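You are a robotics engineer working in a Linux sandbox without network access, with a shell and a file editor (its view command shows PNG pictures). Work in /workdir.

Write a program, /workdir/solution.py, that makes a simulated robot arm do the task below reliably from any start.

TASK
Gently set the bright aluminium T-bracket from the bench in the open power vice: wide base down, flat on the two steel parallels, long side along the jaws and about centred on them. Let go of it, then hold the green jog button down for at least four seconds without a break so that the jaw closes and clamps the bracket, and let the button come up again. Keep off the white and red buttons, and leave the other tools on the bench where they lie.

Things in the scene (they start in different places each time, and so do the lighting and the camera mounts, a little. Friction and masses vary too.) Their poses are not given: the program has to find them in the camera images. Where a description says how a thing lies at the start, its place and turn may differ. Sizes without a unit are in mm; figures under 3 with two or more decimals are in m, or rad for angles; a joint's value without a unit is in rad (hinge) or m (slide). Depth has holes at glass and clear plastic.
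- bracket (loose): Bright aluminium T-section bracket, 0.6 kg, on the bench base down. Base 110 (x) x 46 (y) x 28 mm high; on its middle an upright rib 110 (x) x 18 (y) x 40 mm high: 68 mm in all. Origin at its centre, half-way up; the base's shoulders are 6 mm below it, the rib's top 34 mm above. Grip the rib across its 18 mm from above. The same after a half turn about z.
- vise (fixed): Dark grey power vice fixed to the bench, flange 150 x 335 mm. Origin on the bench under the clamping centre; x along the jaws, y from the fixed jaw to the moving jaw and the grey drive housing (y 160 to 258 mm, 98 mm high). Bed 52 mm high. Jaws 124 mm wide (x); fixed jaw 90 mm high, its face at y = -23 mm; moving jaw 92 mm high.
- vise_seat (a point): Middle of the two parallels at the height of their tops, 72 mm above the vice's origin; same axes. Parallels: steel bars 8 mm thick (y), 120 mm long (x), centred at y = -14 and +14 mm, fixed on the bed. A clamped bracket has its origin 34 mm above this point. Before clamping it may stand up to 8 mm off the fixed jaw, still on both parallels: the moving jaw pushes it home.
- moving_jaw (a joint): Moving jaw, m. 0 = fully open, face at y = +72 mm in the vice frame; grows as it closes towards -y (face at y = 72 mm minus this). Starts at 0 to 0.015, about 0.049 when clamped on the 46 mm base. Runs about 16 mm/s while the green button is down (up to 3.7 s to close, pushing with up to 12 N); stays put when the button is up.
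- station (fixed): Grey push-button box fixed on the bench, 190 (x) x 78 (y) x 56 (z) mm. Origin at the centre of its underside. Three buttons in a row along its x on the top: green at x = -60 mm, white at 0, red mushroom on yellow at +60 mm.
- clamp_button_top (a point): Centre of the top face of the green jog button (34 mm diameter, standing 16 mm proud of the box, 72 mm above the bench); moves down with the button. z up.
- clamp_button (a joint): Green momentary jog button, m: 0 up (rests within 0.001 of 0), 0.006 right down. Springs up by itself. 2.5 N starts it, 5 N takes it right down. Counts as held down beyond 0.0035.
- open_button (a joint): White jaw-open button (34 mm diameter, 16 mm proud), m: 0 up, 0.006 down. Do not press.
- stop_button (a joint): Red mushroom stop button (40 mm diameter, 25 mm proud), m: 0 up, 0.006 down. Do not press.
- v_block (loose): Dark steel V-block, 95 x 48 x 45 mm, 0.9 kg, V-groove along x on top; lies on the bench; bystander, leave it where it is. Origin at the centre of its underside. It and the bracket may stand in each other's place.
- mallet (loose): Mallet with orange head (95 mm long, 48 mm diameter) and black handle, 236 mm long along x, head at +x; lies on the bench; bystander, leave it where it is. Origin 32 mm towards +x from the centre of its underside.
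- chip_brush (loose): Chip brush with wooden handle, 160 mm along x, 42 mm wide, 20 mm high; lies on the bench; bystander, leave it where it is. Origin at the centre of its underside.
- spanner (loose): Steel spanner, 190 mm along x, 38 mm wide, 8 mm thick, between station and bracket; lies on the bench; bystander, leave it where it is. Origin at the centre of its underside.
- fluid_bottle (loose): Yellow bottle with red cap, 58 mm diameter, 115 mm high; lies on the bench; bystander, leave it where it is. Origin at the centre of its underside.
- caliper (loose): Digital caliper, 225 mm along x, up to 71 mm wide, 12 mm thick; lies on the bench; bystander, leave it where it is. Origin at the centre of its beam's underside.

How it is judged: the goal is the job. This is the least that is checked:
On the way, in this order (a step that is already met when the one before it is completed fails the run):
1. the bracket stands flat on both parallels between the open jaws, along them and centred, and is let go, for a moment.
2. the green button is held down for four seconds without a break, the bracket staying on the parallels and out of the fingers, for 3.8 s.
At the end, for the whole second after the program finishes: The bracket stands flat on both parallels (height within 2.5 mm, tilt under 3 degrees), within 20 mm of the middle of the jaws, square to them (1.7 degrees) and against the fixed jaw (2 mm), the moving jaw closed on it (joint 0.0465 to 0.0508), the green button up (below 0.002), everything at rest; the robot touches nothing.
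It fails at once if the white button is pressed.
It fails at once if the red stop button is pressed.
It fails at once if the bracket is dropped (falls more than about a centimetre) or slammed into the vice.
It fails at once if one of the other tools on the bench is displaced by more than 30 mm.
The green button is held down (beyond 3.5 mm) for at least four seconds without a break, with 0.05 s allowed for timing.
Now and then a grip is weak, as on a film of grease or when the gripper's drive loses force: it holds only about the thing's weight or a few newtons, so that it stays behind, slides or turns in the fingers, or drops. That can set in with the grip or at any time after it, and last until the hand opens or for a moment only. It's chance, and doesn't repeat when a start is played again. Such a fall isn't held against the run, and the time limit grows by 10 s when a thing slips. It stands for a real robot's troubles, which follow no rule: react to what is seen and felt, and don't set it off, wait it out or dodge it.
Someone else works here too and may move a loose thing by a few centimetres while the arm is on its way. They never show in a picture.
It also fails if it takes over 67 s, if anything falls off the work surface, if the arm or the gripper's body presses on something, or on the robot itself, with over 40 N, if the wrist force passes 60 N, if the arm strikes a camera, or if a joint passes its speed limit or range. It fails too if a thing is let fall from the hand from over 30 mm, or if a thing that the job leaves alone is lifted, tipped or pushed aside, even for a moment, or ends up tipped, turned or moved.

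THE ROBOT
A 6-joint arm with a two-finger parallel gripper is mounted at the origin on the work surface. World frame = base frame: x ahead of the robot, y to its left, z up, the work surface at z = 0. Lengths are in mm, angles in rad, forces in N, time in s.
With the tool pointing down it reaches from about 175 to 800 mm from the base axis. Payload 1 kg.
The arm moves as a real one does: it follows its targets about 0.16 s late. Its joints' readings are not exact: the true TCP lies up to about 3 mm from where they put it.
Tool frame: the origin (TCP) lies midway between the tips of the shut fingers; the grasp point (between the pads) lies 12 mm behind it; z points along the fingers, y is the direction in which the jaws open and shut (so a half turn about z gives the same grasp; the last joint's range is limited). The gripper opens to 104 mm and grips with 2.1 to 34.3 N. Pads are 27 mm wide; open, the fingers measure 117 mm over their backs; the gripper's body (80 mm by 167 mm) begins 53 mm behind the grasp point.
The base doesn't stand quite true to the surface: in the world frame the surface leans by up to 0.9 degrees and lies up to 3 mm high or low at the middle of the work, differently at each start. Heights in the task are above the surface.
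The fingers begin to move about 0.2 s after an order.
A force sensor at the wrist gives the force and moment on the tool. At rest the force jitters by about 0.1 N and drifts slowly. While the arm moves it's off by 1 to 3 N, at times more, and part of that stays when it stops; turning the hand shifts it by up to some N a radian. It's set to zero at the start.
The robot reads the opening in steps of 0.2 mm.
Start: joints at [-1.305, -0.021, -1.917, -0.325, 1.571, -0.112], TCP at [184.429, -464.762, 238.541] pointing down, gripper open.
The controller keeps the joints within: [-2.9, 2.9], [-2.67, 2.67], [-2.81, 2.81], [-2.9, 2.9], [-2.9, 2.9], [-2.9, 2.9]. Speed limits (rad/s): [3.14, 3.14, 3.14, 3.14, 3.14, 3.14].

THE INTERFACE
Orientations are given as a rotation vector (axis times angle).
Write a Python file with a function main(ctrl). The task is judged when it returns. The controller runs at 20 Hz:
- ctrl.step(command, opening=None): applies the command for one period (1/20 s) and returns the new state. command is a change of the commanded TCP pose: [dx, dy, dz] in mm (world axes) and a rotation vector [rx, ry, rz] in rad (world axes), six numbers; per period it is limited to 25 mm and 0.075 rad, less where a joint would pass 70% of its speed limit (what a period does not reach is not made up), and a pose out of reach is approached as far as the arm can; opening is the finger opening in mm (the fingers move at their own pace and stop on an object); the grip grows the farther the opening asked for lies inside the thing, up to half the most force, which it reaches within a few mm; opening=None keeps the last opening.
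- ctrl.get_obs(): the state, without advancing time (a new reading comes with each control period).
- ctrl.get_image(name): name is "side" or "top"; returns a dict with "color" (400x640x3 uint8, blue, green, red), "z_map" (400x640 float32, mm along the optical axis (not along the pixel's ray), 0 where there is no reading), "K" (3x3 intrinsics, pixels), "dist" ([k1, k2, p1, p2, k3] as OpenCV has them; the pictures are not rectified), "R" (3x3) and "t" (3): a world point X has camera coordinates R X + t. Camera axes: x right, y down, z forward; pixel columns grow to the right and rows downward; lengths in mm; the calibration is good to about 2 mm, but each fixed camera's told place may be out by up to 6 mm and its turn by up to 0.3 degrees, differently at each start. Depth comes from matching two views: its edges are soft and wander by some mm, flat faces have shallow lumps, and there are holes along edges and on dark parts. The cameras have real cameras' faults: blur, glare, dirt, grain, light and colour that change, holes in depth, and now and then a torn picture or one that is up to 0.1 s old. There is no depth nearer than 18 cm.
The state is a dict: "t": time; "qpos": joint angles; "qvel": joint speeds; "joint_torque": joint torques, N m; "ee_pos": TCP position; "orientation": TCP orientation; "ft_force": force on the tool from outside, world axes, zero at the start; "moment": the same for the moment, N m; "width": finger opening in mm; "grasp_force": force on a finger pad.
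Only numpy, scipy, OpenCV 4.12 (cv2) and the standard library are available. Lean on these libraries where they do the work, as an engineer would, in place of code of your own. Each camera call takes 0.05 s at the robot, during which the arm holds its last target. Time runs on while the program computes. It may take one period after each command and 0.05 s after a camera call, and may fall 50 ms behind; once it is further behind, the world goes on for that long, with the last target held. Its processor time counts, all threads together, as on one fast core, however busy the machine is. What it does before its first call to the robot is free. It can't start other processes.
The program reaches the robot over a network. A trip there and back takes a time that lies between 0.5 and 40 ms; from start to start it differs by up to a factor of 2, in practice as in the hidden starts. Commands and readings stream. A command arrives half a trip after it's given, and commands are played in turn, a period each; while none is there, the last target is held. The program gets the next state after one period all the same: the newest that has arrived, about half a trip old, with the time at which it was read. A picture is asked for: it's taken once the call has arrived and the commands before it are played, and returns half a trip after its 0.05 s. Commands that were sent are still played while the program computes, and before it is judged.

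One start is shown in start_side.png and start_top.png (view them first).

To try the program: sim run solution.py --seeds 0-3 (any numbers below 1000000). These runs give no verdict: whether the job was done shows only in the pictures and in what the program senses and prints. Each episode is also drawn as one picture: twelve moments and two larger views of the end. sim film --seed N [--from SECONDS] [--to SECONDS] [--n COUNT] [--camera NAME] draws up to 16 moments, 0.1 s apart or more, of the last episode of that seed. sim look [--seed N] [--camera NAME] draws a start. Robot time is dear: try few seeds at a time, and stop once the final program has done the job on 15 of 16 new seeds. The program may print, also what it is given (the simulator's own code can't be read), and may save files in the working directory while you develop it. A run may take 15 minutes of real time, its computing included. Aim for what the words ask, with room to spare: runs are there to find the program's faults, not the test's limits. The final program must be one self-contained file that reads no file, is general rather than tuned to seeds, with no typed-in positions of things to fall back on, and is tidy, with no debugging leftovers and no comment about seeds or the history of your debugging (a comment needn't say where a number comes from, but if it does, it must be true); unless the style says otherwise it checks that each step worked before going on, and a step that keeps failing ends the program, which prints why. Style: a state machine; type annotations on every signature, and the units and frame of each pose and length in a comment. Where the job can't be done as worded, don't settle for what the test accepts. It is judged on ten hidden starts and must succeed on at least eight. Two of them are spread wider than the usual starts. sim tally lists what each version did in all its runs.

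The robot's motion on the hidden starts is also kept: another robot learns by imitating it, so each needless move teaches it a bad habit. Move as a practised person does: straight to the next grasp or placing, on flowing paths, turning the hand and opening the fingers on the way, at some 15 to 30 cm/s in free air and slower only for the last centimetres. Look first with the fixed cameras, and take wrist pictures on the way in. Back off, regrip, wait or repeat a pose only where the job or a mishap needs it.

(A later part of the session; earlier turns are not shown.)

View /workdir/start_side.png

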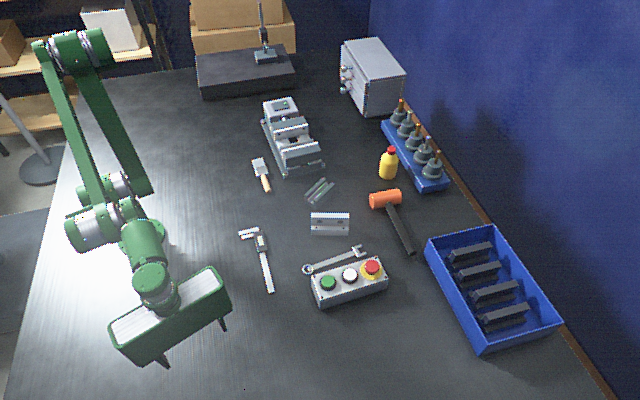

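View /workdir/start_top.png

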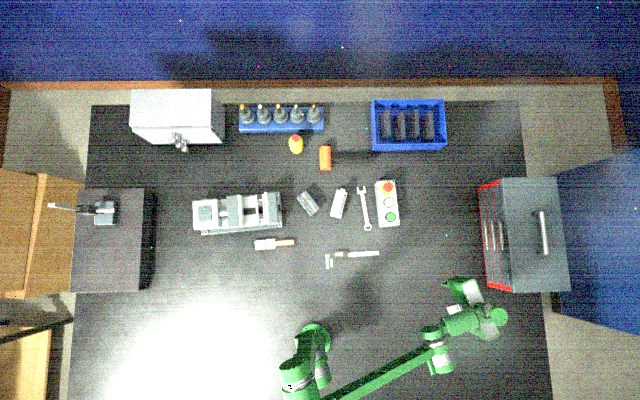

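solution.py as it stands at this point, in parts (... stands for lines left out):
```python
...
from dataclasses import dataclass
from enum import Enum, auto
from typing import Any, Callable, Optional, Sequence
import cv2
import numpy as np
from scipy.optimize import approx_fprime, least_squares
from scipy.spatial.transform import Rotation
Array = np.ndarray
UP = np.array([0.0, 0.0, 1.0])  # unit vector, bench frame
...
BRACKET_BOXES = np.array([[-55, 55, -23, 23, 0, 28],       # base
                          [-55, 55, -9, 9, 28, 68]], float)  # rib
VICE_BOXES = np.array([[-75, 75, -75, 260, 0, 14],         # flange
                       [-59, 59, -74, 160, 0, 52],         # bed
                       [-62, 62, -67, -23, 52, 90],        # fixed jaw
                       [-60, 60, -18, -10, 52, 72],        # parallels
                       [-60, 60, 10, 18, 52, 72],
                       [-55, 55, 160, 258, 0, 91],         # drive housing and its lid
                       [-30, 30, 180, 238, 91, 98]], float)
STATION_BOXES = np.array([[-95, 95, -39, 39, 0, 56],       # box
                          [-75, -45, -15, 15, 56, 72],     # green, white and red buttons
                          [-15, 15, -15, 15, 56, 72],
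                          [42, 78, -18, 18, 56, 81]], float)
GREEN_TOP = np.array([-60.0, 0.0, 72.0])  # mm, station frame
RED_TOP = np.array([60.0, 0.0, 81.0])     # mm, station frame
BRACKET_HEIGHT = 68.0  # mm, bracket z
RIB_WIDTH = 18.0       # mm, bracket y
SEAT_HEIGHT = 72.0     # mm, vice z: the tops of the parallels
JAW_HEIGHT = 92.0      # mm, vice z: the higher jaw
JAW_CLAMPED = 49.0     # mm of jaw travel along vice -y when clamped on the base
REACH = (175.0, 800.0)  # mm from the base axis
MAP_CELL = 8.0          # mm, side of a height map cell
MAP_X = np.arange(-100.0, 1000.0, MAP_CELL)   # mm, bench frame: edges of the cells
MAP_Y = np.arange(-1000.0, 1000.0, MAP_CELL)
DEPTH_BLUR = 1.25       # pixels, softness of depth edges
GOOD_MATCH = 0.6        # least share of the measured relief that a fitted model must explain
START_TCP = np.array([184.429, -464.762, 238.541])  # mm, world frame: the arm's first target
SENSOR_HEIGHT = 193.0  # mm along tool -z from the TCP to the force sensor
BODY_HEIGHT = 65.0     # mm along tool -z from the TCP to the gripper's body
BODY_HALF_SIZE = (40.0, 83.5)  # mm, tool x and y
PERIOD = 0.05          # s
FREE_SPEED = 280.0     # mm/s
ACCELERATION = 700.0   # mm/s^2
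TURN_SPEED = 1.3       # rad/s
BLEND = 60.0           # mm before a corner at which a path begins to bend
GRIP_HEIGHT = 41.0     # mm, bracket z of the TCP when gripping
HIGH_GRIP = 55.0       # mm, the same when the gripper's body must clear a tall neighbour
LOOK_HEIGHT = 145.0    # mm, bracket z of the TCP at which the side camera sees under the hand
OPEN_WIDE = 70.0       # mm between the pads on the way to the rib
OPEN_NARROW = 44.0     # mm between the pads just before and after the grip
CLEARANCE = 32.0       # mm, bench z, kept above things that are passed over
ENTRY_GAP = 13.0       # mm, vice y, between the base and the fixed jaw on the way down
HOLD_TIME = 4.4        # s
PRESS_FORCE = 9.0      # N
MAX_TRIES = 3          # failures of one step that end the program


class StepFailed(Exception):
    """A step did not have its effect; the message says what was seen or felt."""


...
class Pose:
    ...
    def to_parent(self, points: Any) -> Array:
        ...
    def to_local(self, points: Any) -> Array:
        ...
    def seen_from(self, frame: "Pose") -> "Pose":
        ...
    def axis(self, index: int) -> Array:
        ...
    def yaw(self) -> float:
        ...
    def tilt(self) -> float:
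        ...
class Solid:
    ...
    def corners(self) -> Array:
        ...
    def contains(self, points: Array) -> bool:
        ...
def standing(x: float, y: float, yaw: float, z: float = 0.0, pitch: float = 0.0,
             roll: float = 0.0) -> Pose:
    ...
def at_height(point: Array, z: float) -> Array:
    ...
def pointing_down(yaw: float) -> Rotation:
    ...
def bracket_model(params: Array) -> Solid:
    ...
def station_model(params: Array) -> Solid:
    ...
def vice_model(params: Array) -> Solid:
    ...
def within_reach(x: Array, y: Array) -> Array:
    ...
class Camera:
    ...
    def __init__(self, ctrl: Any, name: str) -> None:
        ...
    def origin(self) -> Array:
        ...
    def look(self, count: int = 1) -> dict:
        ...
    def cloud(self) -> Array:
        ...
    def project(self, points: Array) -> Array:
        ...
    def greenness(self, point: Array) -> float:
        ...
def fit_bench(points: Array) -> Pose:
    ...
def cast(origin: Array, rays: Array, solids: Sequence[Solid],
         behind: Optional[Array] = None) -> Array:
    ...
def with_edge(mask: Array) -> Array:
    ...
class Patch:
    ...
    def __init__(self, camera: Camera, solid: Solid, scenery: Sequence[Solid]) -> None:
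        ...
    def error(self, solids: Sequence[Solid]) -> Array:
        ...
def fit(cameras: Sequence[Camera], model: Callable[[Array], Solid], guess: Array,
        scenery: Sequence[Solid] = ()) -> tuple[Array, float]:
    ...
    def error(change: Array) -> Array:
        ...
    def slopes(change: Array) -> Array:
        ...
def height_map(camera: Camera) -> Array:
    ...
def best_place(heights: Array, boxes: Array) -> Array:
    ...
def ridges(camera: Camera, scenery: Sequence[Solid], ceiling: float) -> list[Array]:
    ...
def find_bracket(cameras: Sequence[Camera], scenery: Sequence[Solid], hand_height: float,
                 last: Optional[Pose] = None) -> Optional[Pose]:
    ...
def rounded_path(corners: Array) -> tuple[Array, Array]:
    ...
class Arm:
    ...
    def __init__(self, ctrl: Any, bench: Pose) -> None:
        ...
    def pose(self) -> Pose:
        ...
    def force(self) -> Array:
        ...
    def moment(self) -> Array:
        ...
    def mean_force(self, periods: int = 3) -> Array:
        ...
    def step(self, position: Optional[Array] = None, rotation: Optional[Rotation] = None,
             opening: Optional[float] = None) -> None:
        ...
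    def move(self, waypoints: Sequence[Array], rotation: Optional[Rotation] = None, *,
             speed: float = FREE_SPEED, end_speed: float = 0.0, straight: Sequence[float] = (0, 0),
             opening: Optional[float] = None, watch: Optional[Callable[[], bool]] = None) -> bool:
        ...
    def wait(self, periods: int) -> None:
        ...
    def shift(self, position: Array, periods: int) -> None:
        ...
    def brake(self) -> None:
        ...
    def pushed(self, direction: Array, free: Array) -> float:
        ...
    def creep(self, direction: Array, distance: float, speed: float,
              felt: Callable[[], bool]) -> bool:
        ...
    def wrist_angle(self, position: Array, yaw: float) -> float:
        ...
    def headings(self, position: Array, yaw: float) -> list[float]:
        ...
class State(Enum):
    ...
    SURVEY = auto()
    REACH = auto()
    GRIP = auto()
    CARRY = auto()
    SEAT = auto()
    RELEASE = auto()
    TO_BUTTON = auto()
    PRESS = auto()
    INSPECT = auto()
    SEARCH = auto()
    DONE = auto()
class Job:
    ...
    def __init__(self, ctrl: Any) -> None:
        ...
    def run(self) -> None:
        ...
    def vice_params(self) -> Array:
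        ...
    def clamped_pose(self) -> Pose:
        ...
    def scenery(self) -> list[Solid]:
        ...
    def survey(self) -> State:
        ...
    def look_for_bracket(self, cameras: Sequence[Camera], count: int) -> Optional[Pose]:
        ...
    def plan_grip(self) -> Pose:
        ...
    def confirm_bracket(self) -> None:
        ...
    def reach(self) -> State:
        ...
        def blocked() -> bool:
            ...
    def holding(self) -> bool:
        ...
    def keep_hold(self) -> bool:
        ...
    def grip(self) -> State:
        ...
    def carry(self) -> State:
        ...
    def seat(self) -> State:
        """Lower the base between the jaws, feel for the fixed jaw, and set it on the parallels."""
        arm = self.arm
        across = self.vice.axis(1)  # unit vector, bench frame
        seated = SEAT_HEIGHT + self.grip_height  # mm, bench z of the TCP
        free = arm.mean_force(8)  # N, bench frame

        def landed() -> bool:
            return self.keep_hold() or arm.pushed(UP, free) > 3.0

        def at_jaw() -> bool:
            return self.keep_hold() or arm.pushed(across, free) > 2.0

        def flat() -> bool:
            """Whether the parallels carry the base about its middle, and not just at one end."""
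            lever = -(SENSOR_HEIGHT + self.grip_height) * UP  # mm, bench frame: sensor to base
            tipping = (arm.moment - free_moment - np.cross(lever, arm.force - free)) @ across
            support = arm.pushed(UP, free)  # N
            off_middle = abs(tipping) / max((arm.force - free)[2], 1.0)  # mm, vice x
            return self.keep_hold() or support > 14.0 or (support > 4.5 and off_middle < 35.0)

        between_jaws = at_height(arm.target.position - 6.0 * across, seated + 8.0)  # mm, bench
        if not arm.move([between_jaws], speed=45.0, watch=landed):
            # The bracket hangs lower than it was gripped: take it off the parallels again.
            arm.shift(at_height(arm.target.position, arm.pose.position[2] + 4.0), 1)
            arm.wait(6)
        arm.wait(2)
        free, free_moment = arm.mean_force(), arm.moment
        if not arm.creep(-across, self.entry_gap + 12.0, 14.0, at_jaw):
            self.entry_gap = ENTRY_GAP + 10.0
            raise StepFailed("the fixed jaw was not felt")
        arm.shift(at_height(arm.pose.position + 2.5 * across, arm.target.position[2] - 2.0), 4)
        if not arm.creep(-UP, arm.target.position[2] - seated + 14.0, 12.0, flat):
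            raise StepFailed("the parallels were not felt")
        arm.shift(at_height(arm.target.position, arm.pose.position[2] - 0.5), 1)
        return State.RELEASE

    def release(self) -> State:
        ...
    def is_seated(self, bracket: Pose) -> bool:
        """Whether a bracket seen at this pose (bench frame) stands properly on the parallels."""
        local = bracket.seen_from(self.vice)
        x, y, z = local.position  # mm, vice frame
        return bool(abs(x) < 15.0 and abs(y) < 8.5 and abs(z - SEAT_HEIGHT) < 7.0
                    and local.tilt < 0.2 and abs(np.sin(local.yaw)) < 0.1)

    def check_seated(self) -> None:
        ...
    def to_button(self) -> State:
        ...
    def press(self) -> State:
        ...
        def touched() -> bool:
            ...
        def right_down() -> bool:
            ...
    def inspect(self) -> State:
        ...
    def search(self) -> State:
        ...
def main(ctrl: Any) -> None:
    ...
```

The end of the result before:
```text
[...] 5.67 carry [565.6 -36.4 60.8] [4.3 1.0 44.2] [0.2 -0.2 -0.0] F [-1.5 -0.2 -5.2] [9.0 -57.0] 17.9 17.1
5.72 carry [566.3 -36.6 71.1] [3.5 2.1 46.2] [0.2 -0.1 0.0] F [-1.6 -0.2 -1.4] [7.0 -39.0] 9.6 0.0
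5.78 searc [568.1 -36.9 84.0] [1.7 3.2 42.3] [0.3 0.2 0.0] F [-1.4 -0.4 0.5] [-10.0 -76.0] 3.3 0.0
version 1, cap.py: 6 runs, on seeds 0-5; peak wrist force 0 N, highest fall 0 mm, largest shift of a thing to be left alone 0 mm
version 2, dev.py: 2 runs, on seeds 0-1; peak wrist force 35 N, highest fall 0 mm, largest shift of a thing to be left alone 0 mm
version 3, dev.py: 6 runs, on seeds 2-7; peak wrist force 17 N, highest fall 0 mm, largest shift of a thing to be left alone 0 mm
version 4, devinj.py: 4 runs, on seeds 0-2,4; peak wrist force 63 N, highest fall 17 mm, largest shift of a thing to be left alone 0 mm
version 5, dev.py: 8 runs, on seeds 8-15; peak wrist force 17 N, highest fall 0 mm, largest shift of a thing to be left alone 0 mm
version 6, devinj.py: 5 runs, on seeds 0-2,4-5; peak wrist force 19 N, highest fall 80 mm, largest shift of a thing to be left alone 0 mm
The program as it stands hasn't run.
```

```bash
cd /workdir; python3 - <<'E'
exec(open('ed.py').read())
rep("MAX_TRIES = 3 ","MAX_TRIES = 6 ")
rep('''            return self.keep_hold() or arm.pushed(across, free) > 2.0
''','''            drag = 0.8 * arm.pushed(UP, free) if landed() else 0.0  # N, if it has slid down
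            return arm.pushed(across, free) > 2.0 + drag
''')
rep('''        free, free_moment = arm.mean_force(), arm.moment
''','''        if not landed():
            free, free_moment = arm.mean_force(), arm.moment
''')
rep("        free = arm.mean_force(8)  # N, bench frame","        free, free_moment = arm.mean_force(8), arm.moment  # N and N mm, bench frame")
rep("abs(y) < 8.5","abs(y) < 7.5")
rep('''        def landed() -> bool:
''','''        def landed() -> bool:
            """Whether something has taken the bracket's weight."""
''')
rep('''        def at_jaw() -> bool:
''','''        def at_jaw() -> bool:
            """Whether the fixed jaw pushes back on the base."""
''')
save()
E
cat solution.py devtail.py inj.py > devinj.py; (sim run devinj.py --seeds 2;  sim run devinj.py --seeds 4) | grep -v drawn; awk 'length>100' solution.py; sed -n '/^class State/,$p' solution.py
```

```text
seed 2: ran (20.95 s, 0.57 s of it while the program computed)
  peaks (forces smoothed over 0.04 s; joint_speed as a share of its limit): {'wrist_N': 19.0, 'joint_speed': 0.44}; upsets: ['bracket was moved 19 mm at 2.8 s']
  printed:
    0.00 survey 
          ['top', 'side'] bracket_model [529.11 -31.59   0.75] 0.85 
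          ['top', 'side'] bracket_model [529.29 -31.43   0.75] 0.85 
    0.98 reach 
          ['side'] bracket_model [549.61 -38.28   0.78] 0.85 
          ['side'] bracket_model [549.8  -38.12   0.78] 0.84 
          ['side'] bracket_model [546.88 -39.32   0.79] 0.86 
          ['side'] bracket_model [547.05 -39.3    0.78] 0.86 
    4.57 grip 
    5.27 carry 
    7.32 seat 
    9.67 release [  1.86  -2.47 125.13]
    9.97 to_button 
          ['top'] bracket_model [472.99 267.43   0.    74.92  -0.08   0.03] 0.80 [-6.82  3.01 74.92]
    12.86 press 
    19.16 inspect 
          ['top'] vice_model [480.24 263.31  -0.    45.44] 0.88 
          ['top'] bracket_model [470.2  265.43  -0.02  72.19   0.06  -0.03] 0.86 [-9.6   1.   72.19]
    Done: the bracket is clamped in the vice.
    log 516637
1 run
seed 4: ran (25.22 s, 0.44 s of it while the program computed)
  peaks (forces smoothed over 0.04 s; joint_speed as a share of its limit): {'wrist_N': 13.79, 'joint_speed': 0.28}
  printed:
    0.00 survey 
          ['top', 'side'] bracket_model [ 423.66 -104.76    0.26] 0.85 
          ['top', 'side'] bracket_model [ 423.72 -104.81    0.26] 0.85 
    0.90 reach 
          ['side'] bracket_model [ 424.15 -103.93    0.28] 0.86 
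          ['side'] bracket_model [ 424.01 -104.06    0.28] 0.86 
    4.00 grip 
    4.70 carry 
    CARRY failed: the bracket slipped out of the fingers
    6.20 search 
          ['side'] bracket_model [464.89  48.29  -0.48] 0.83 
          ['side'] bracket_model [493.83  53.51   0.18] 0.26 
    7.42 reach 
          ['side'] bracket_model [465.7   48.6   -0.49] 0.83 
          ['side'] bracket_model [465.75  48.49  -0.49] 0.82 
    9.43 grip 
    10.12 carry 
    11.57 seat 
    14.28 release [  2.     1.04 113.26]
    14.57 to_button 
          ['top'] bracket_model [570.72 135.02  -0.02  70.65  -0.06  -0.1 ] 0.80 [ 0.87 -1.74 70.65]
    17.43 press 
    23.48 inspect 
          ['top'] vice_model [570.17 136.72  -0.06  44.56] 0.86 
          ['top'] bracket_model [570.8  137.12  -0.04  72.37  -0.06  -0.01] 0.82 [ 0.83  0.35 72.37]
    Done: the bracket is clamped in the vice.
    log 522931
1 run
class State(Enum):
    """The steps of the job; SEARCH is entered only after a mishap."""
    SURVEY = auto()
    REACH = auto()
    GRIP = auto()
    CARRY = auto()
    SEAT = auto()
    RELEASE = auto()
    TO_BUTTON = auto()
    PRESS = auto()
    INSPECT = auto()
    SEARCH = auto()
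    DONE = auto()


class Job:
    """The state machine: each step returns the next state or raises StepFailed."""
    top: Camera
    side: Camera
    arm: Arm
    vice: Pose        # bench frame
    jaw: float        # mm of travel along vice -y
    station: Pose     # bench frame
    bracket: Pose     # bench frame, where it was last seen or felt
    tall: Array       # mm, bench frame: points on things that could meet the gripper's body

    def __init__(self, ctrl: Any) -> None:
        self.ctrl = ctrl
        self.entry_gap = ENTRY_GAP  # mm, vice y
        self.grip_height = GRIP_HEIGHT  # mm, bracket z

    def run(self) -> None:
        """Go through the states until the job is done or a step keeps failing."""
        steps = {  # state: (its step, the state that follows a failure)
            State.SURVEY: (self.survey, State.SURVEY),
            State.REACH: (self.reach, State.SEARCH),
            State.GRIP: (self.grip, State.SEARCH),
            State.CARRY: (self.carry, State.SEARCH),
            State.SEAT: (self.seat, State.SEARCH),
            State.RELEASE: (self.release, State.RELEASE),
            State.TO_BUTTON: (self.to_button, State.SEARCH),
            State.PRESS: (self.press, State.PRESS),
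            State.INSPECT: (self.inspect, State.PRESS),
            State.SEARCH: (self.search, State.SEARCH),
        }
        failures = dict.fromkeys(steps, 0)
        state = State.SURVEY
        while state is not State.DONE:
            step, fallback = steps[state]
            try:
                state = step()
            except StepFailed as reason:
                print(f"{state.name} failed: {reason}")
                failures[state] += 1
                if failures[state] >= MAX_TRIES:
                    print(f"Giving up: {state.name} has failed {MAX_TRIES} times.")
                    return
                state = fallback
        print("Done: the bracket is clamped in the vice.")

    def vice_params(self) -> Array:
        """The vice's x, y, yaw (mm and rad, bench frame) and jaw travel (mm)."""
        return np.array([*self.vice.position[:2], self.vice.yaw, self.jaw])

    def clamped_pose(self) -> Pose:
        """Where the bracket stands when it is clamped, bench frame."""
        return Pose(self.vice.to_parent(SEAT_HEIGHT * UP), self.vice.rotation)

    def scenery(self) -> list[Solid]:
        """The fixed things, bench frame."""
        return [vice_model(self.vice_params()), Solid(STATION_BOXES, self.station)]

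    def survey(self) -> State:
        """Find the bench, the vice, the button box and the bracket with both cameras."""
        self.top, self.side = cameras = [Camera(self.ctrl, name) for name in ("top", "side")]
        heights = height_map(self.top)

        half_open = 7.5  # mm of jaw travel
        guess = best_place(heights, vice_model(np.array([0, 0, 0, half_open])).boxes)
        from_top, match = fit([self.top], vice_model, np.r_[guess, half_open])
        from_side, side_match = fit([self.side], vice_model, from_top)
        if min(match, side_match) < GOOD_MATCH:
            raise StepFailed("the vice was not found")
        vice = (from_top + from_side) / 2
        self.top.shift[:2], self.side.shift[:2] = (vice - from_top)[:2], (vice - from_side)[:2]
        self.vice, self.jaw = standing(*vice[:3]), float(vice[3])

        guess = best_place(heights, STATION_BOXES)
        green, red = standing(*guess).to_parent([GREEN_TOP, RED_TOP])
        contrast = np.mean([camera.greenness(green) - camera.greenness(red) for camera in cameras])
        station, match = fit(cameras, station_model, guess + [0, 0, np.pi * (contrast < 0)])
        if match < GOOD_MATCH or abs(contrast) < 0.08:
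            raise StepFailed("the box with the green and red buttons was not found")
        self.station = standing(*station)

        # The cameras see the bench's lean well, but its height worse than it is known already.
        lean = Rotation.concatenate([camera.bench.rotation for camera in cameras]).mean()
        middle = (self.vice.position + self.station.position) / 2  # mm, bench frame
        seen = np.mean([camera.bench.to_parent(middle)[2] for camera in cameras])  # mm, world z
        self.arm = Arm(self.ctrl, Pose((0.3 * seen - lean.apply(middle)[2]) * UP, lean))

        cloud = self.top.cloud()
        self.tall = cloud[(cloud[..., 2] > 85.0) & (cloud[..., 2] < 130.0)]
        self.bracket = find_bracket(cameras, self.scenery(), self.arm.pose.position[2])
        if self.bracket is None:
            raise StepFailed("the bracket was not found")
        return State.REACH

    def look_for_bracket(self, cameras: Sequence[Camera], count: int) -> Optional[Pose]:
        """The bracket's pose (bench frame) in `count` new pictures from each camera."""
        for camera in cameras:
            camera.look(count)
        return find_bracket(cameras, self.scenery(), self.arm.target.position[2], self.bracket)

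    def plan_grip(self) -> Pose:
        """TCP pose on the rib (bench frame), the way round that needs the least turning."""
        x, y, z = self.bracket.to_local(self.tall).T  # mm, bracket frame
        room = 10.0  # mm wanted around the gripper's body
        crowded = ((np.abs(x) < BODY_HALF_SIZE[0] + room) & (np.abs(y) < BODY_HALF_SIZE[1] + room)
                   & (z > GRIP_HEIGHT + BODY_HEIGHT - room)).sum() > 2
        self.grip_height = HIGH_GRIP if crowded else GRIP_HEIGHT
        position = self.bracket.to_parent(self.grip_height * UP)
        now = self.arm.pose.yaw
        _, yaw = min((abs(pick - now) + 1.5 * abs(place - pick), pick)
                     for pick in self.arm.headings(position, self.bracket.yaw)
                     for place in self.arm.headings(self.vice.position, self.vice.yaw)
                     if abs(pick - now) < np.pi)
        return Pose(position, self.bracket.rotation * pointing_down(yaw - self.bracket.yaw))

    def confirm_bracket(self) -> None:
        """Look under the hand until a sighting of the bracket agrees with the one before it."""
        for _ in range(4):
            seen = self.look_for_bracket([self.side], 1)
            if seen is None:
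                continue
            change = seen.seen_from(self.bracket)  # mm and rad, bracket frame
            if np.hypot(*change.position[:2]) < 7.0 and abs(np.sin(change.yaw)) < 0.1:
                return
            self.bracket = seen
        raise StepFailed("the bracket is not seen at rest under the hand")

    def reach(self) -> State:
        """Go over the bracket, look whether it has been moved, and lower the fingers around it."""
        arm = self.arm
        grip = self.plan_grip()
        over = at_height(grip.position, self.bracket.position[2] + LOOK_HEIGHT)  # mm, bench frame
        arm.move([over], grip.rotation, end_speed=40.0, opening=OPEN_WIDE)
        if self.bracket.position[2] < 10.0 and self.bracket.tilt < 0.1:
            self.confirm_bracket()
            grip = self.plan_grip()
        free = arm.mean_force()  # N, bench frame

        def blocked() -> bool:
            return bool(np.linalg.norm(arm.force - free) > 9.0)

        above = self.bracket.to_parent((BRACKET_HEIGHT + 40.0) * UP)  # mm, bench frame
        mouth = self.bracket.to_parent((BRACKET_HEIGHT + 10.0) * UP)  # mm, bench frame
        if not (arm.move([above, mouth], grip.rotation, end_speed=80.0, watch=blocked)
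                and arm.move([grip.position], speed=80.0, opening=OPEN_NARROW, watch=blocked)):
            arm.shift(arm.pose.position + 3.0 * UP, 2)
            raise StepFailed("the fingers met something on the way down to the rib")
        return State.GRIP

    def holding(self) -> bool:
        """Whether the fingers are pressing on something as wide as the rib."""
        state = self.arm.state
        return abs(state["width"] - RIB_WIDTH) < 3.0 and state["grasp_force"] > 0.5

    def keep_hold(self) -> bool:
        """Raise if the bracket has left the fingers; otherwise False, so that a move goes on."""
        if self.arm.state["width"] < RIB_WIDTH - 3.0:
            self.bracket = standing(*self.arm.pose.position[:2], self.arm.pose.yaw)
            raise StepFailed("the bracket slipped out of the fingers")
        return False

    def grip(self) -> State:
        """Close the fingers gently on the rib."""
        held = 0  # periods
        for period in range(1, 25):
            self.arm.step(opening=max(OPEN_NARROW - 4.0 * period, 0.0))
            held = held + 1 if self.holding() else 0
            if held >= 3:
                return State.CARRY
        raise StepFailed(f"the fingers closed to {self.arm.state['width']:.1f} mm, not on the rib")

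    def carry(self) -> State:
        """Lift the bracket over the fixed jaw, to just above the gap between the jaws."""
        arm = self.arm
        start = arm.target  # bench frame
        gap = self.vice.to_parent([0.0, self.entry_gap, JAW_HEIGHT + 8.0 + self.grip_height])
        level = max(JAW_HEIGHT + self.grip_height, start.position[2]) + CLEARANCE  # mm, bench z
        _, yaw = min((abs(yaw - start.yaw), yaw) for yaw in arm.headings(gap, self.vice.yaw))
        arm.move([at_height(start.position, level), at_height(gap, level), gap], pointing_down(yaw),
                 end_speed=45.0, straight=(70.0, 15.0), opening=0.0, watch=self.keep_hold)
        return State.SEAT

    def seat(self) -> State:
        """Lower the base between the jaws, feel for the fixed jaw, and set it on the parallels."""
        arm = self.arm
        across = self.vice.axis(1)  # unit vector, bench frame
        seated = SEAT_HEIGHT + self.grip_height  # mm, bench z of the TCP
        free, free_moment = arm.mean_force(8), arm.moment  # N and N mm, bench frame

        def landed() -> bool:
            """Whether something has taken the bracket's weight."""
            return self.keep_hold() or arm.pushed(UP, free) > 3.0

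        def at_jaw() -> bool:
            """Whether the fixed jaw pushes back on the base."""
            drag = 0.8 * arm.pushed(UP, free) if landed() else 0.0  # N, if it has slid down
            return arm.pushed(across, free) > 2.0 + drag

        def flat() -> bool:
            """Whether the parallels carry the base about its middle, and not just at one end."""
            lever = -(SENSOR_HEIGHT + self.grip_height) * UP  # mm, bench frame: sensor to base
            tipping = (arm.moment - free_moment - np.cross(lever, arm.force - free)) @ across
            support = arm.pushed(UP, free)  # N
            off_middle = abs(tipping) / max((arm.force - free)[2], 1.0)  # mm, vice x
            return self.keep_hold() or support > 14.0 or (support > 4.5 and off_middle < 35.0)

        between_jaws = at_height(arm.target.position - 6.0 * across, seated + 8.0)  # mm, bench
        if not arm.move([between_jaws], speed=45.0, watch=landed):
            # The bracket hangs lower than it was gripped: take it off the parallels again.
            arm.shift(at_height(arm.target.position, arm.pose.position[2] + 4.0), 1)
            arm.wait(6)
        arm.wait(2)
        if not landed():
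            free, free_moment = arm.mean_force(), arm.moment
        if not arm.creep(-across, self.entry_gap + 12.0, 14.0, at_jaw):
            self.entry_gap = ENTRY_GAP + 10.0
            raise StepFailed("the fixed jaw was not felt")
        arm.shift(at_height(arm.pose.position + 2.5 * across, arm.target.position[2] - 2.0), 4)
        if not arm.creep(-UP, arm.target.position[2] - seated + 14.0, 12.0, flat):
            raise StepFailed("the parallels were not felt")
        arm.shift(at_height(arm.target.position, arm.pose.position[2] - 0.5), 1)
        return State.RELEASE

    def release(self) -> State:
        """Open the fingers until they are clear of the rib."""
        for _ in range(30):
            self.arm.step(opening=OPEN_NARROW)
            if self.arm.state["width"] > RIB_WIDTH + 6.0:
                self.bracket = self.clamped_pose()
                return State.TO_BUTTON
        raise StepFailed("the fingers did not open")

    def is_seated(self, bracket: Pose) -> bool:
        """Whether a bracket seen at this pose (bench frame) stands properly on the parallels."""
        local = bracket.seen_from(self.vice)
        x, y, z = local.position  # mm, vice frame
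        return bool(abs(x) < 15.0 and abs(y) < 7.5 and abs(z - SEAT_HEIGHT) < 7.0
                    and local.tilt < 0.2 and abs(np.sin(local.yaw)) < 0.1)

    def check_seated(self) -> None:
        """Raise unless the top camera shows the bracket on the parallels."""
        x, y, z = self.vice.to_parent([0.0, 2.0, SEAT_HEIGHT])  # mm, bench frame
        guess = np.array([x, y, self.vice.yaw, z, 0.0, 0.0])
        for cameras, count in (([self.top], 1), ([self.top, self.side], 3)):
            for camera in cameras:
                camera.look(count)
            params, match = fit(cameras, bracket_model, guess, self.scenery()[:1])
            if match > GOOD_MATCH and self.is_seated(standing(*params)):
                return
        raise StepFailed("the bracket is not seen standing properly on the parallels")

    def to_button(self) -> State:
        """Go over the green button, shutting the fingers, and look back at the bracket."""
        here = self.arm.target  # bench frame
        level = max(SEAT_HEIGHT + BRACKET_HEIGHT + CLEARANCE, here.position[2])  # mm, bench z
        button = self.station.to_parent(GREEN_TOP)  # mm, bench frame
        rise = [at_height(here.position, z) for z in (level - 45.0, level) if z > here.position[2]]
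        self.arm.move([*rise, button + 65.0 * UP, button + 10.0 * UP], pointing_down(here.yaw),
                      end_speed=20.0, straight=(100.0, 30.0), opening=0.0)
        self.check_seated()
        return State.PRESS

    def press(self) -> State:
        """Hold the green button down with the shut fingertips, then let it come up."""
        arm = self.arm
        button = self.station.to_parent(GREEN_TOP)  # mm, bench frame
        arm.shift(arm.target.position - 2.0 * UP, 2)
        free = arm.mean_force(2)  # N, bench frame

        def touched() -> bool:
            return arm.pushed(UP, free) > 1.8

        def right_down() -> bool:
            return arm.pushed(UP, free) > 6.0

        try:
            lowest = button[2] - 15.0  # mm, bench z: just above the box
            for speed, felt in ((18.0, touched), (5.0, right_down)):  # mm/s
                if not arm.creep(-UP, arm.target.position[2] - lowest, speed, felt):
                    raise StepFailed("the green button was not felt")
            began = since = arm.state["t"]  # s
            while arm.state["t"] - since < HOLD_TIME:
                push = (arm.force - free)[2]  # N
                if push < 5.0:
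                    since = arm.state["t"]
                if since - began > HOLD_TIME:
                    raise StepFailed("the green button could not be kept down")
                arm.step(arm.target.position + 0.015 * (push - PRESS_FORCE) * UP)
        finally:
            arm.move([button + 20.0 * UP], speed=120.0)
            arm.wait(3)
        return State.INSPECT

    def inspect(self) -> State:
        """See that the jaw has closed on the seated bracket."""
        self.top.look(3)
        bracket = Solid(BRACKET_BOXES, self.clamped_pose())
        guess = np.r_[self.vice_params()[:3], JAW_CLAMPED]
        params, match = fit([self.top], vice_model, guess, [bracket])
        self.jaw = float(params[3])
        if match < GOOD_MATCH or abs(self.jaw - JAW_CLAMPED) > 8.0:
            raise StepFailed(f"the jaw is seen at {self.jaw:.0f} mm, not closed on the base")
        self.check_seated()
        return State.DONE

    def search(self) -> State:
        """After a mishap, get the hand clear and find the bracket again."""
        arm = self.arm
        if self.holding():
            return State.CARRY
        arm.brake()
        here = arm.target  # bench frame
        at_vice = np.linalg.norm(self.vice.to_local(here.position)[:2]) < 110.0
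        level = LOOK_HEIGHT + (JAW_HEIGHT if at_vice else 0.0)  # mm, bench z
        above = at_height(here.position, max(level, here.position[2] + 5.0))  # mm, bench frame
        # Over the button box, the arm hides neither the vice nor the way to it from the top camera.
        aside = at_height(0.75 * self.station.position, 240.0)  # mm, bench frame
        views = [(above, [self.side]), (aside, [self.top, self.side])]
        for place, cameras in views[1:] if np.allclose(here.position, aside) else views:
            arm.move([place], pointing_down(here.yaw), opening=OPEN_WIDE)
            arm.wait(2)
            bracket = self.look_for_bracket(cameras, 3)
            if bracket is not None:
                self.bracket = bracket
                return State.TO_BUTTON if self.is_seated(bracket) else State.REACH
        raise StepFailed("the bracket is not seen anywhere with its rib up")


def main(ctrl: Any) -> None:
    """Do the job with the robot behind `ctrl`."""
    cv2.setNumThreads(1)
    Job(ctrl).run()
```

```bash
cd /workdir; python3 - <<'E'
exec(open('off2.py').read().split("for p in")[0])
from scipy.ndimage import map_coordinates,gaussian_filter1d
ims=[]
for p in sorted(glob.glob('data/run*')):
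    L=pickle.load(open(p,'rb'));c=C(L);j=S.Job(c);j.survey()
    ys=np.arange(-80,130,.25);X,Y=np.meshgrid(np.arange(-70,70,.5),ys,indexing='ij')
    px=j.top.project(j.vice.to_parent(np.stack([X,Y,0*X+91],-1).reshape(-1,3))).reshape(*X.shape,2).astype(np.float32)
    im=np.mean([i[2]['color'] for i in c.q['top'][-4:]],0).astype(np.float32);r=cv2.remap(im,px,None,cv2.INTER_CUBIC)
    d=gaussian_filter1d(r[50:230].mean((0,2)),4,order=1)
    a=ys[np.argmax(d*((ys>-42)&(ys<-26)))];b=ys[np.argmin(d*((ys>26)&(ys<44)))]
    print(p,a,b,'span',b-a,'contrast %.2f'%np.mean([cam.greenness(j.station.to_parent(S.GREEN_TOP))-cam.greenness(j.station.to_parent(S.RED_TOP)) for cam in(j.top,j.side)]));ims.append(r[:,::2])
cv2.imwrite('v.png',np.vstack([np.hstack(ims[i:i+4]) for i in(0,4)]))
E
python3 - <<'E'
exec(open('/workdir/ed.py').read())
rep('''        gap = self.vice.to_parent([0.0, self.entry_gap, JAW_HEIGHT + 8.0 + self.grip_height])
''','''        entry = [0.0, self.entry_gap, JAW_HEIGHT + 8.0 + self.grip_height]  # mm, vice frame
        gap = self.vice.to_parent(entry)  # mm, bench frame
''')
rep('''        between_jaws = at_height(arm.target.position - 6.0 * across, seated + 8.0)  # mm, bench
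        if not arm.move([between_jaws],''','''        low = at_height(arm.target.position - 6.0 * across, seated + 8.0)  # mm, bench frame
        if not arm.move([low],''')
rep("half_open = 7.5  # mm of jaw travel","jaw = 7.5  # mm of travel along vice -y: the middle of its starting range");rep("0, half_open]","0, jaw]");rep("guess, half_open]","guess, jaw]")
rep("[GREEN_TOP, RED_TOP])\n","[GREEN_TOP, RED_TOP])  # mm, bench frame\n")
rep('''            arm.wait(3)
        return State.INSPECT''','''            arm.wait(3)
        if arm.pushed(UP, free) > 3.0:
            raise StepFailed("the fingertips are still pressing on something")
        return State.INSPECT''')
save()
E
```

View /workdir/v.png

```text
data/run_494921.pkl -33.5 32.5 span 66.0 contrast 0.42
data/run_497758.pkl -32.25 34.25 span 66.5 contrast 0.69
data/run_502515.pkl -32.0 33.5 span 65.5 contrast 0.65
data/run_506919.pkl -30.5 33.75 span 64.25 contrast 0.71
data/run_507251.pkl -31.75 34.25 span 66.0 contrast 0.64
data/run_509156.pkl -32.5 34.5 span 67.0 contrast 0.52
data/run_512291.pkl -31.0 34.0 span 65.0 contrast 0.65
data/run_512480.pkl -32.25 33.75 span 66.0 contrast 0.72
data/run_514144.pkl -33.0 33.0 span 66.0 contrast 0.70
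data/run_516637.pkl -32.25 33.75 span 66.0 contrast 0.71
data/run_522931.pkl -31.75 34.25 span 66.0 contrast 0.73
data/run_523590.pkl -31.0 34.0 span 65.0 contrast 0.58
data/run_526282.pkl -31.0 34.5 span 65.5 contrast 0.53
data/run_527641.pkl -32.25 34.0 span 66.25 contrast 0.47
data/run_532454.pkl -32.5 33.75 span 66.25 contrast 0.88
data/run_535285.pkl -32.5 33.75 span 66.25 contrast 0.70
[ WARN:0@7.956] global loadsave.cpp:1063 imwrite_ Unsupported depth image for selected encoder is fallbacked to CV_8U.
```

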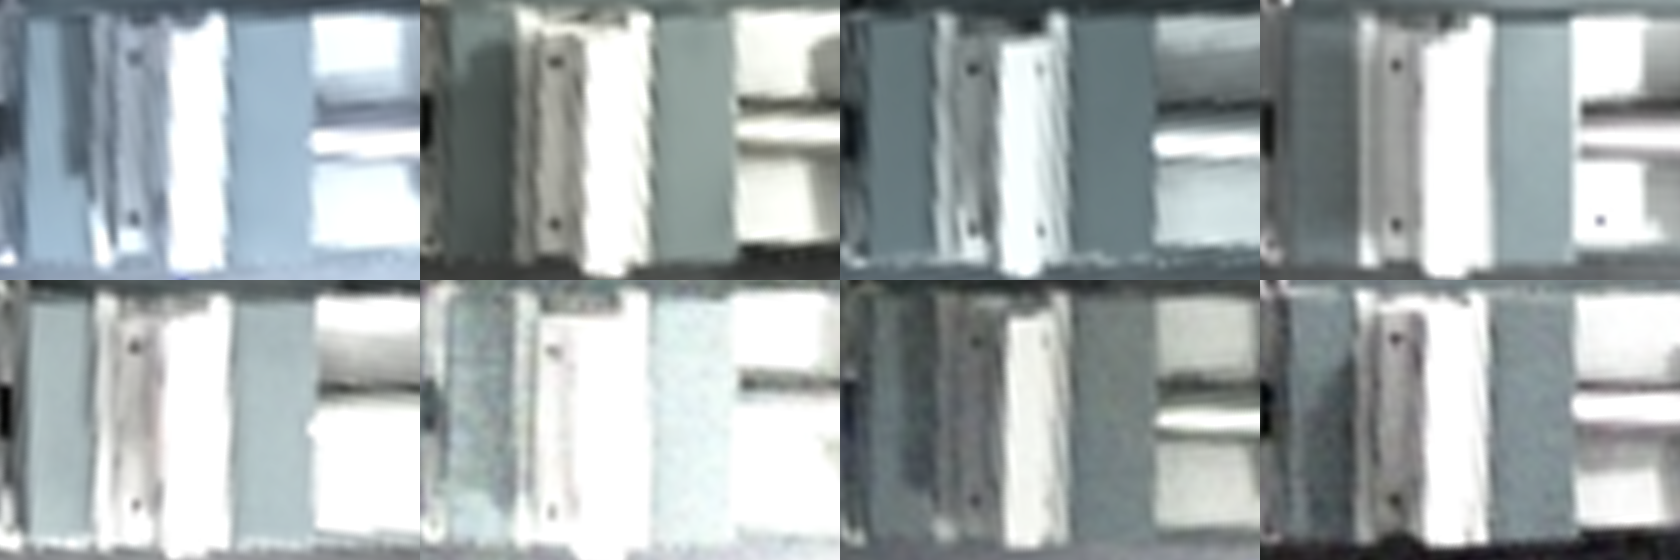

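```bash
cd /workdir; awk 'length>100' solution.py; sim run solution.py --seeds 100-107 | tee f1.txt
```

```text
seed 100: ran (20.62 s, 0.38 s of it while the program computed)
  peaks (forces smoothed over 0.04 s; joint_speed as a share of its limit): {'wrist_N': 16.5, 'joint_speed': 0.3}
  printed:
    Done: the bracket is clamped in the vice.
seed 101: ran (20.22 s, 0.37 s of it while the program computed)
  peaks (forces smoothed over 0.04 s; joint_speed as a share of its limit): {'wrist_N': 14.78, 'joint_speed': 0.33}
  printed:
    Done: the bracket is clamped in the vice.
seed 102: ran (21.05 s, 0.38 s of it while the program computed)
  peaks (forces smoothed over 0.04 s; joint_speed as a share of its limit): {'wrist_N': 14.59, 'joint_speed': 0.28}; upsets: ['bracket was moved 26 mm at 1.8 s']
  printed:
    Done: the bracket is clamped in the vice.
seed 103: ran (21.35 s, 0.38 s of it while the program computed)
  peaks (forces smoothed over 0.04 s; joint_speed as a share of its limit): {'wrist_N': 13.55, 'joint_speed': 0.21}; upsets: ['bracket was moved 18 mm at 1.9 s']
  printed:
    Done: the bracket is clamped in the vice.
seed 104: ran (21.48 s, 0.38 s of it while the program computed)
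  peaks (forces smoothed over 0.04 s; joint_speed as a share of its limit): {'wrist_N': 16.0, 'joint_speed': 0.18}
  printed:
    Done: the bracket is clamped in the vice.
seed 105: ran (20.74 s, 0.37 s of it while the program computed)
  peaks (forces smoothed over 0.04 s; joint_speed as a share of its limit): {'wrist_N': 13.46, 'joint_speed': 0.24}; upsets: ['bracket was moved 29 mm at 2.0 s']
  printed:
    Done: the bracket is clamped in the vice.
seed 106: ran (20.52 s, 0.35 s of it while the program computed)
  peaks (forces smoothed over 0.04 s; joint_speed as a share of its limit): {'wrist_N': 15.28, 'joint_speed': 0.31}
  printed:
    Done: the bracket is clamped in the vice.
seed 107: ran (20.7 s, 0.38 s of it while the program computed)
  peaks (forces smoothed over 0.04 s; joint_speed as a share of its limit): {'wrist_N': 15.28, 'joint_speed': 0.38}
  printed:
    Done: the bracket is clamped in the vice.
seed 100 drawn, picture: /workdir/pics/film_41_100.png
seed 101 drawn, picture: /workdir/pics/film_41_101.png
seed 102 drawn, picture: /workdir/pics/film_41_102.png
seed 103 drawn, picture: /workdir/pics/film_41_103.png
seed 104 drawn, picture: /workdir/pics/film_41_104.png
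seed 105 drawn, picture: /workdir/pics/film_41_105.png
seed 106 drawn, picture: /workdir/pics/film_41_106.png
seed 107 drawn, picture: /workdir/pics/film_41_107.png
8 run
```

```bash
cd /workdir; sim run solution.py --seeds 108-115 | grep -v drawn; sim tally; python3 - <<'E'
import cv2,glob,numpy as np
t=[cv2.resize(cv2.imread(glob.glob(f'pics/film_*_{s}.png')[0])[765:1035,750:1000],None,fx=1.6,fy=1.6,interpolation=cv2.INTER_CUBIC) for s in range(100,116)]
cv2.imwrite('v.png',np.vstack([np.hstack(t[i:i+4]) for i in range(0,16,4)]))
E
```

View /workdir/v.png

```text
seed 108: ran (20.96 s, 0.38 s of it while the program computed)
  peaks (forces smoothed over 0.04 s; joint_speed as a share of its limit): {'wrist_N': 13.38, 'joint_speed': 0.22}; upsets: ['bracket was moved 27 mm at 2.0 s']
  printed:
    Done: the bracket is clamped in the vice.
seed 109: ran (21.13 s, 0.38 s of it while the program computed)
  peaks (forces smoothed over 0.04 s; joint_speed as a share of its limit): {'wrist_N': 15.22, 'joint_speed': 0.2}
  printed:
    Done: the bracket is clamped in the vice.
seed 110: ran (20.75 s, 0.4 s of it while the program computed)
  peaks (forces smoothed over 0.04 s; joint_speed as a share of its limit): {'wrist_N': 16.77, 'joint_speed': 0.2}
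  printed:
    Done: the bracket is clamped in the vice.
seed 111: ran (20.69 s, 0.37 s of it while the program computed)
  peaks (forces smoothed over 0.04 s; joint_speed as a share of its limit): {'wrist_N': 14.87, 'joint_speed': 0.29}
  printed:
    Done: the bracket is clamped in the vice.
seed 112: ran (20.99 s, 0.39 s of it while the program computed)
  peaks (forces smoothed over 0.04 s; joint_speed as a share of its limit): {'wrist_N': 16.22, 'joint_speed': 0.27}
  printed:
    Done: the bracket is clamped in the vice.
seed 113: ran (20.41 s, 0.41 s of it while the program computed)
  peaks (forces smoothed over 0.04 s; joint_speed as a share of its limit): {'wrist_N': 14.2, 'joint_speed': 0.25}
  printed:
    Done: the bracket is clamped in the vice.
seed 114: ran (20.13 s, 0.36 s of it while the program computed)
  peaks (forces smoothed over 0.04 s; joint_speed as a share of its limit): {'wrist_N': 13.42, 'joint_speed': 0.23}
  printed:
    Done: the bracket is clamped in the vice.
seed 115: ran (20.78 s, 0.38 s of it while the program computed)
  peaks (forces smoothed over 0.04 s; joint_speed as a share of its limit): {'wrist_N': 13.83, 'joint_speed': 0.24}
  printed:
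    Done: the bracket is clamped in the vice.
8 run
version 1, cap.py: 6 runs, on seeds 0-5; peak wrist force 0 N, highest fall 0 mm, largest shift of a thing to be left alone 0 mm
version 2, dev.py: 2 runs, on seeds 0-1; peak wrist force 35 N, highest fall 0 mm, largest shift of a thing to be left alone 0 mm
version 3, dev.py: 6 runs, on seeds 2-7; peak wrist force 17 N, highest fall 0 mm, largest shift of a thing to be left alone 0 mm
version 4, devinj.py: 4 runs, on seeds 0-2,4; peak wrist force 63 N, highest fall 17 mm, largest shift of a thing to be left alone 0 mm
version 5, dev.py: 8 runs, on seeds 8-15; peak wrist force 17 N, highest fall 0 mm, largest shift of a thing to be left alone 0 mm
version 6, devinj.py: 5 runs, on seeds 0-2,4-5; peak wrist force 19 N, highest fall 80 mm, largest shift of a thing to be left alone 0 mm
version 7, devinj.py: 2 runs, on seeds 2,4; peak wrist force 19 N, highest fall 97 mm, largest shift of a thing to be left alone 0 mm
version 8, solution.py as it stands: 16 runs, on seeds 100-115; peak wrist force 17 N, highest fall 0 mm, largest shift of a thing to be left alone 0 mm
```

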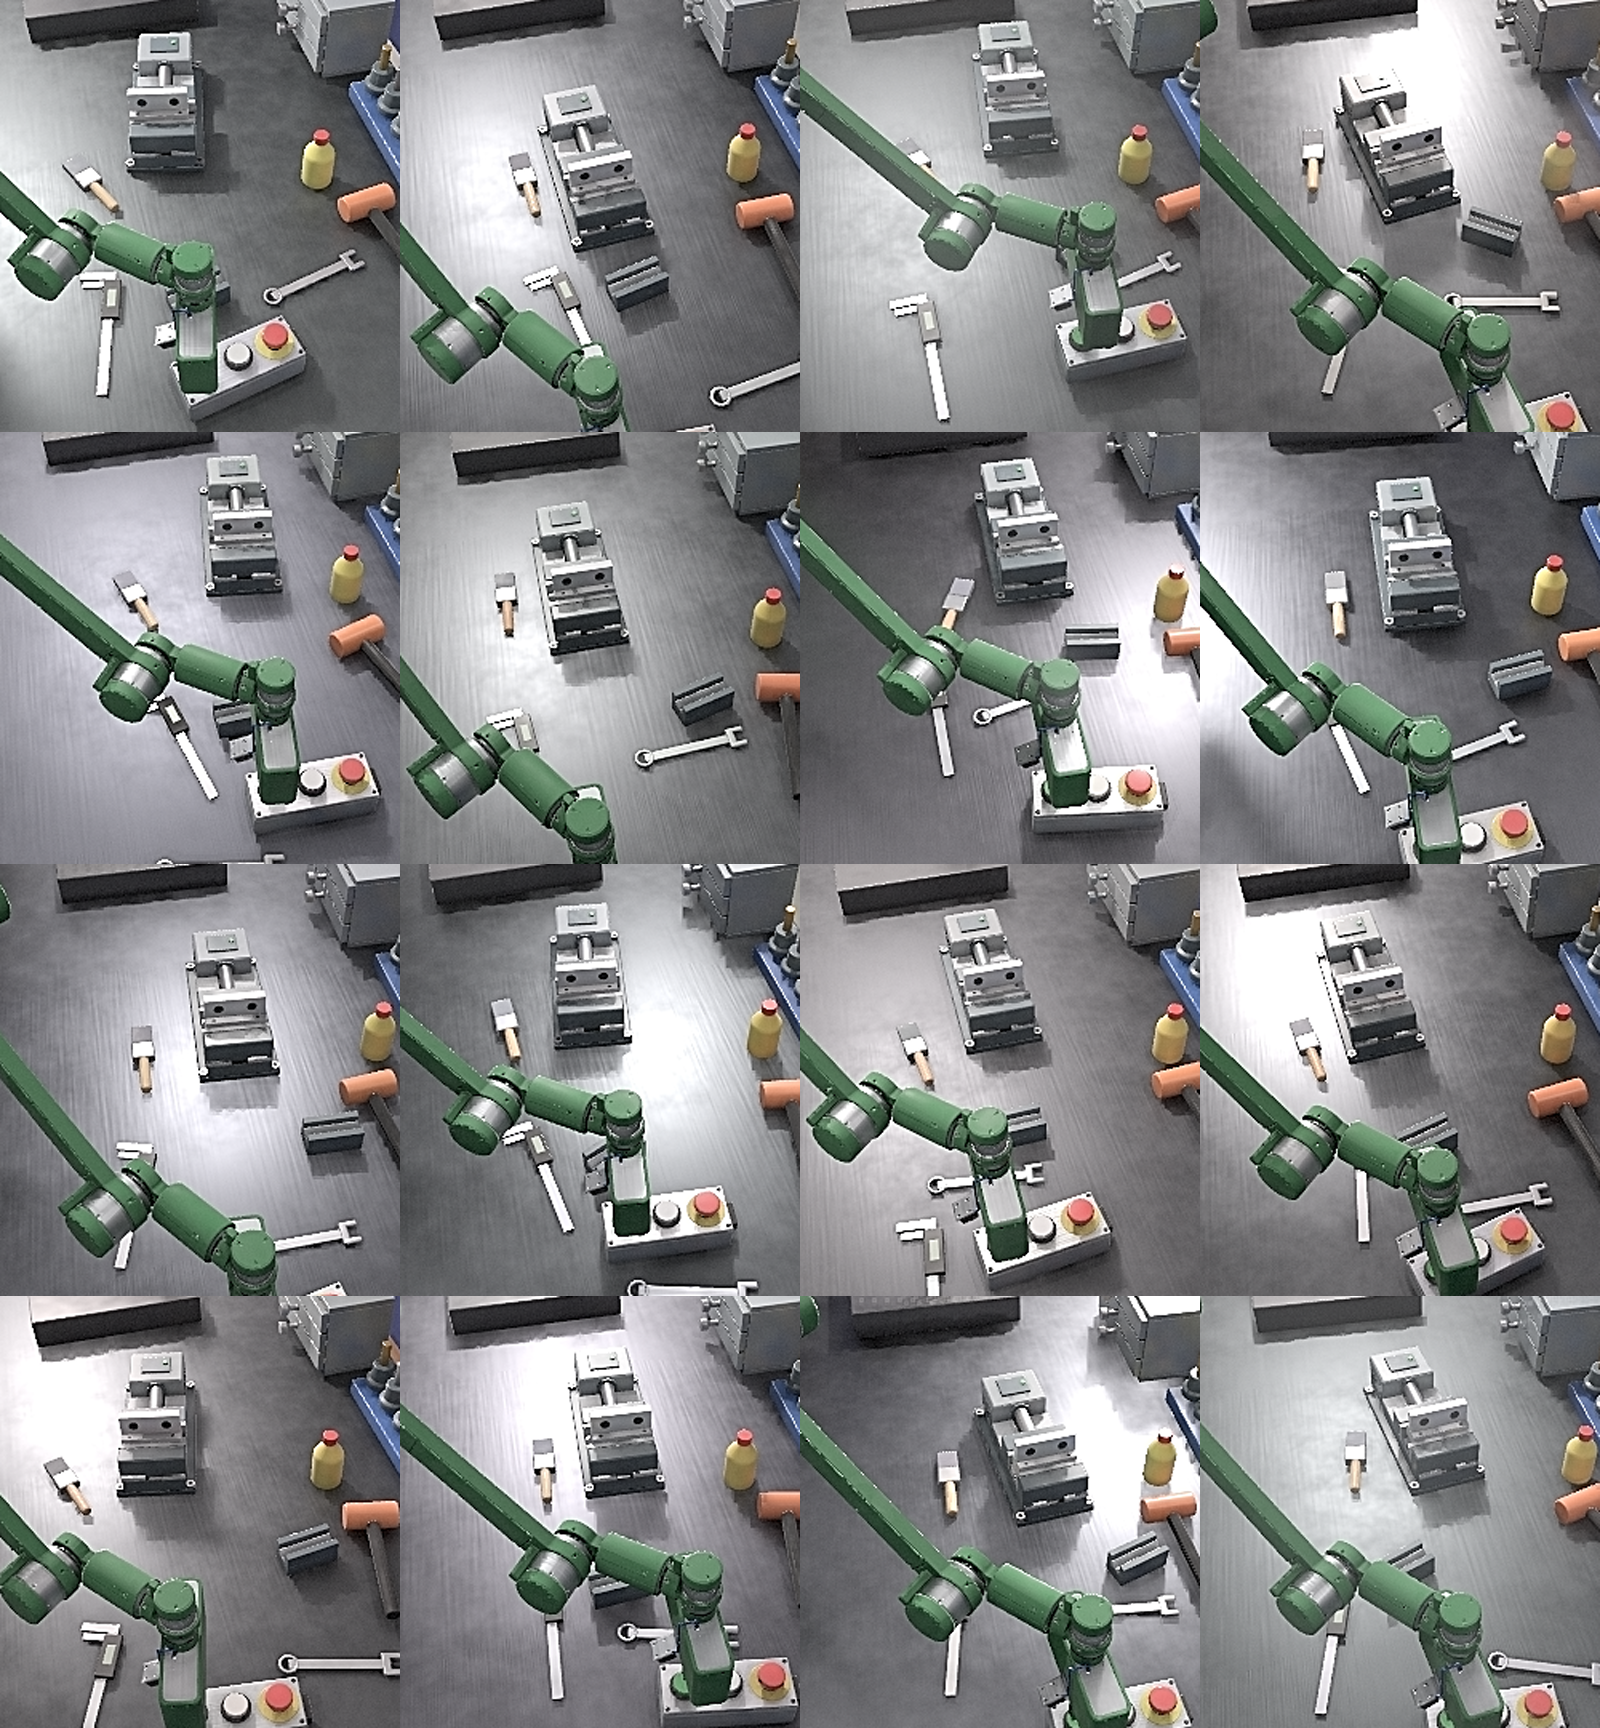

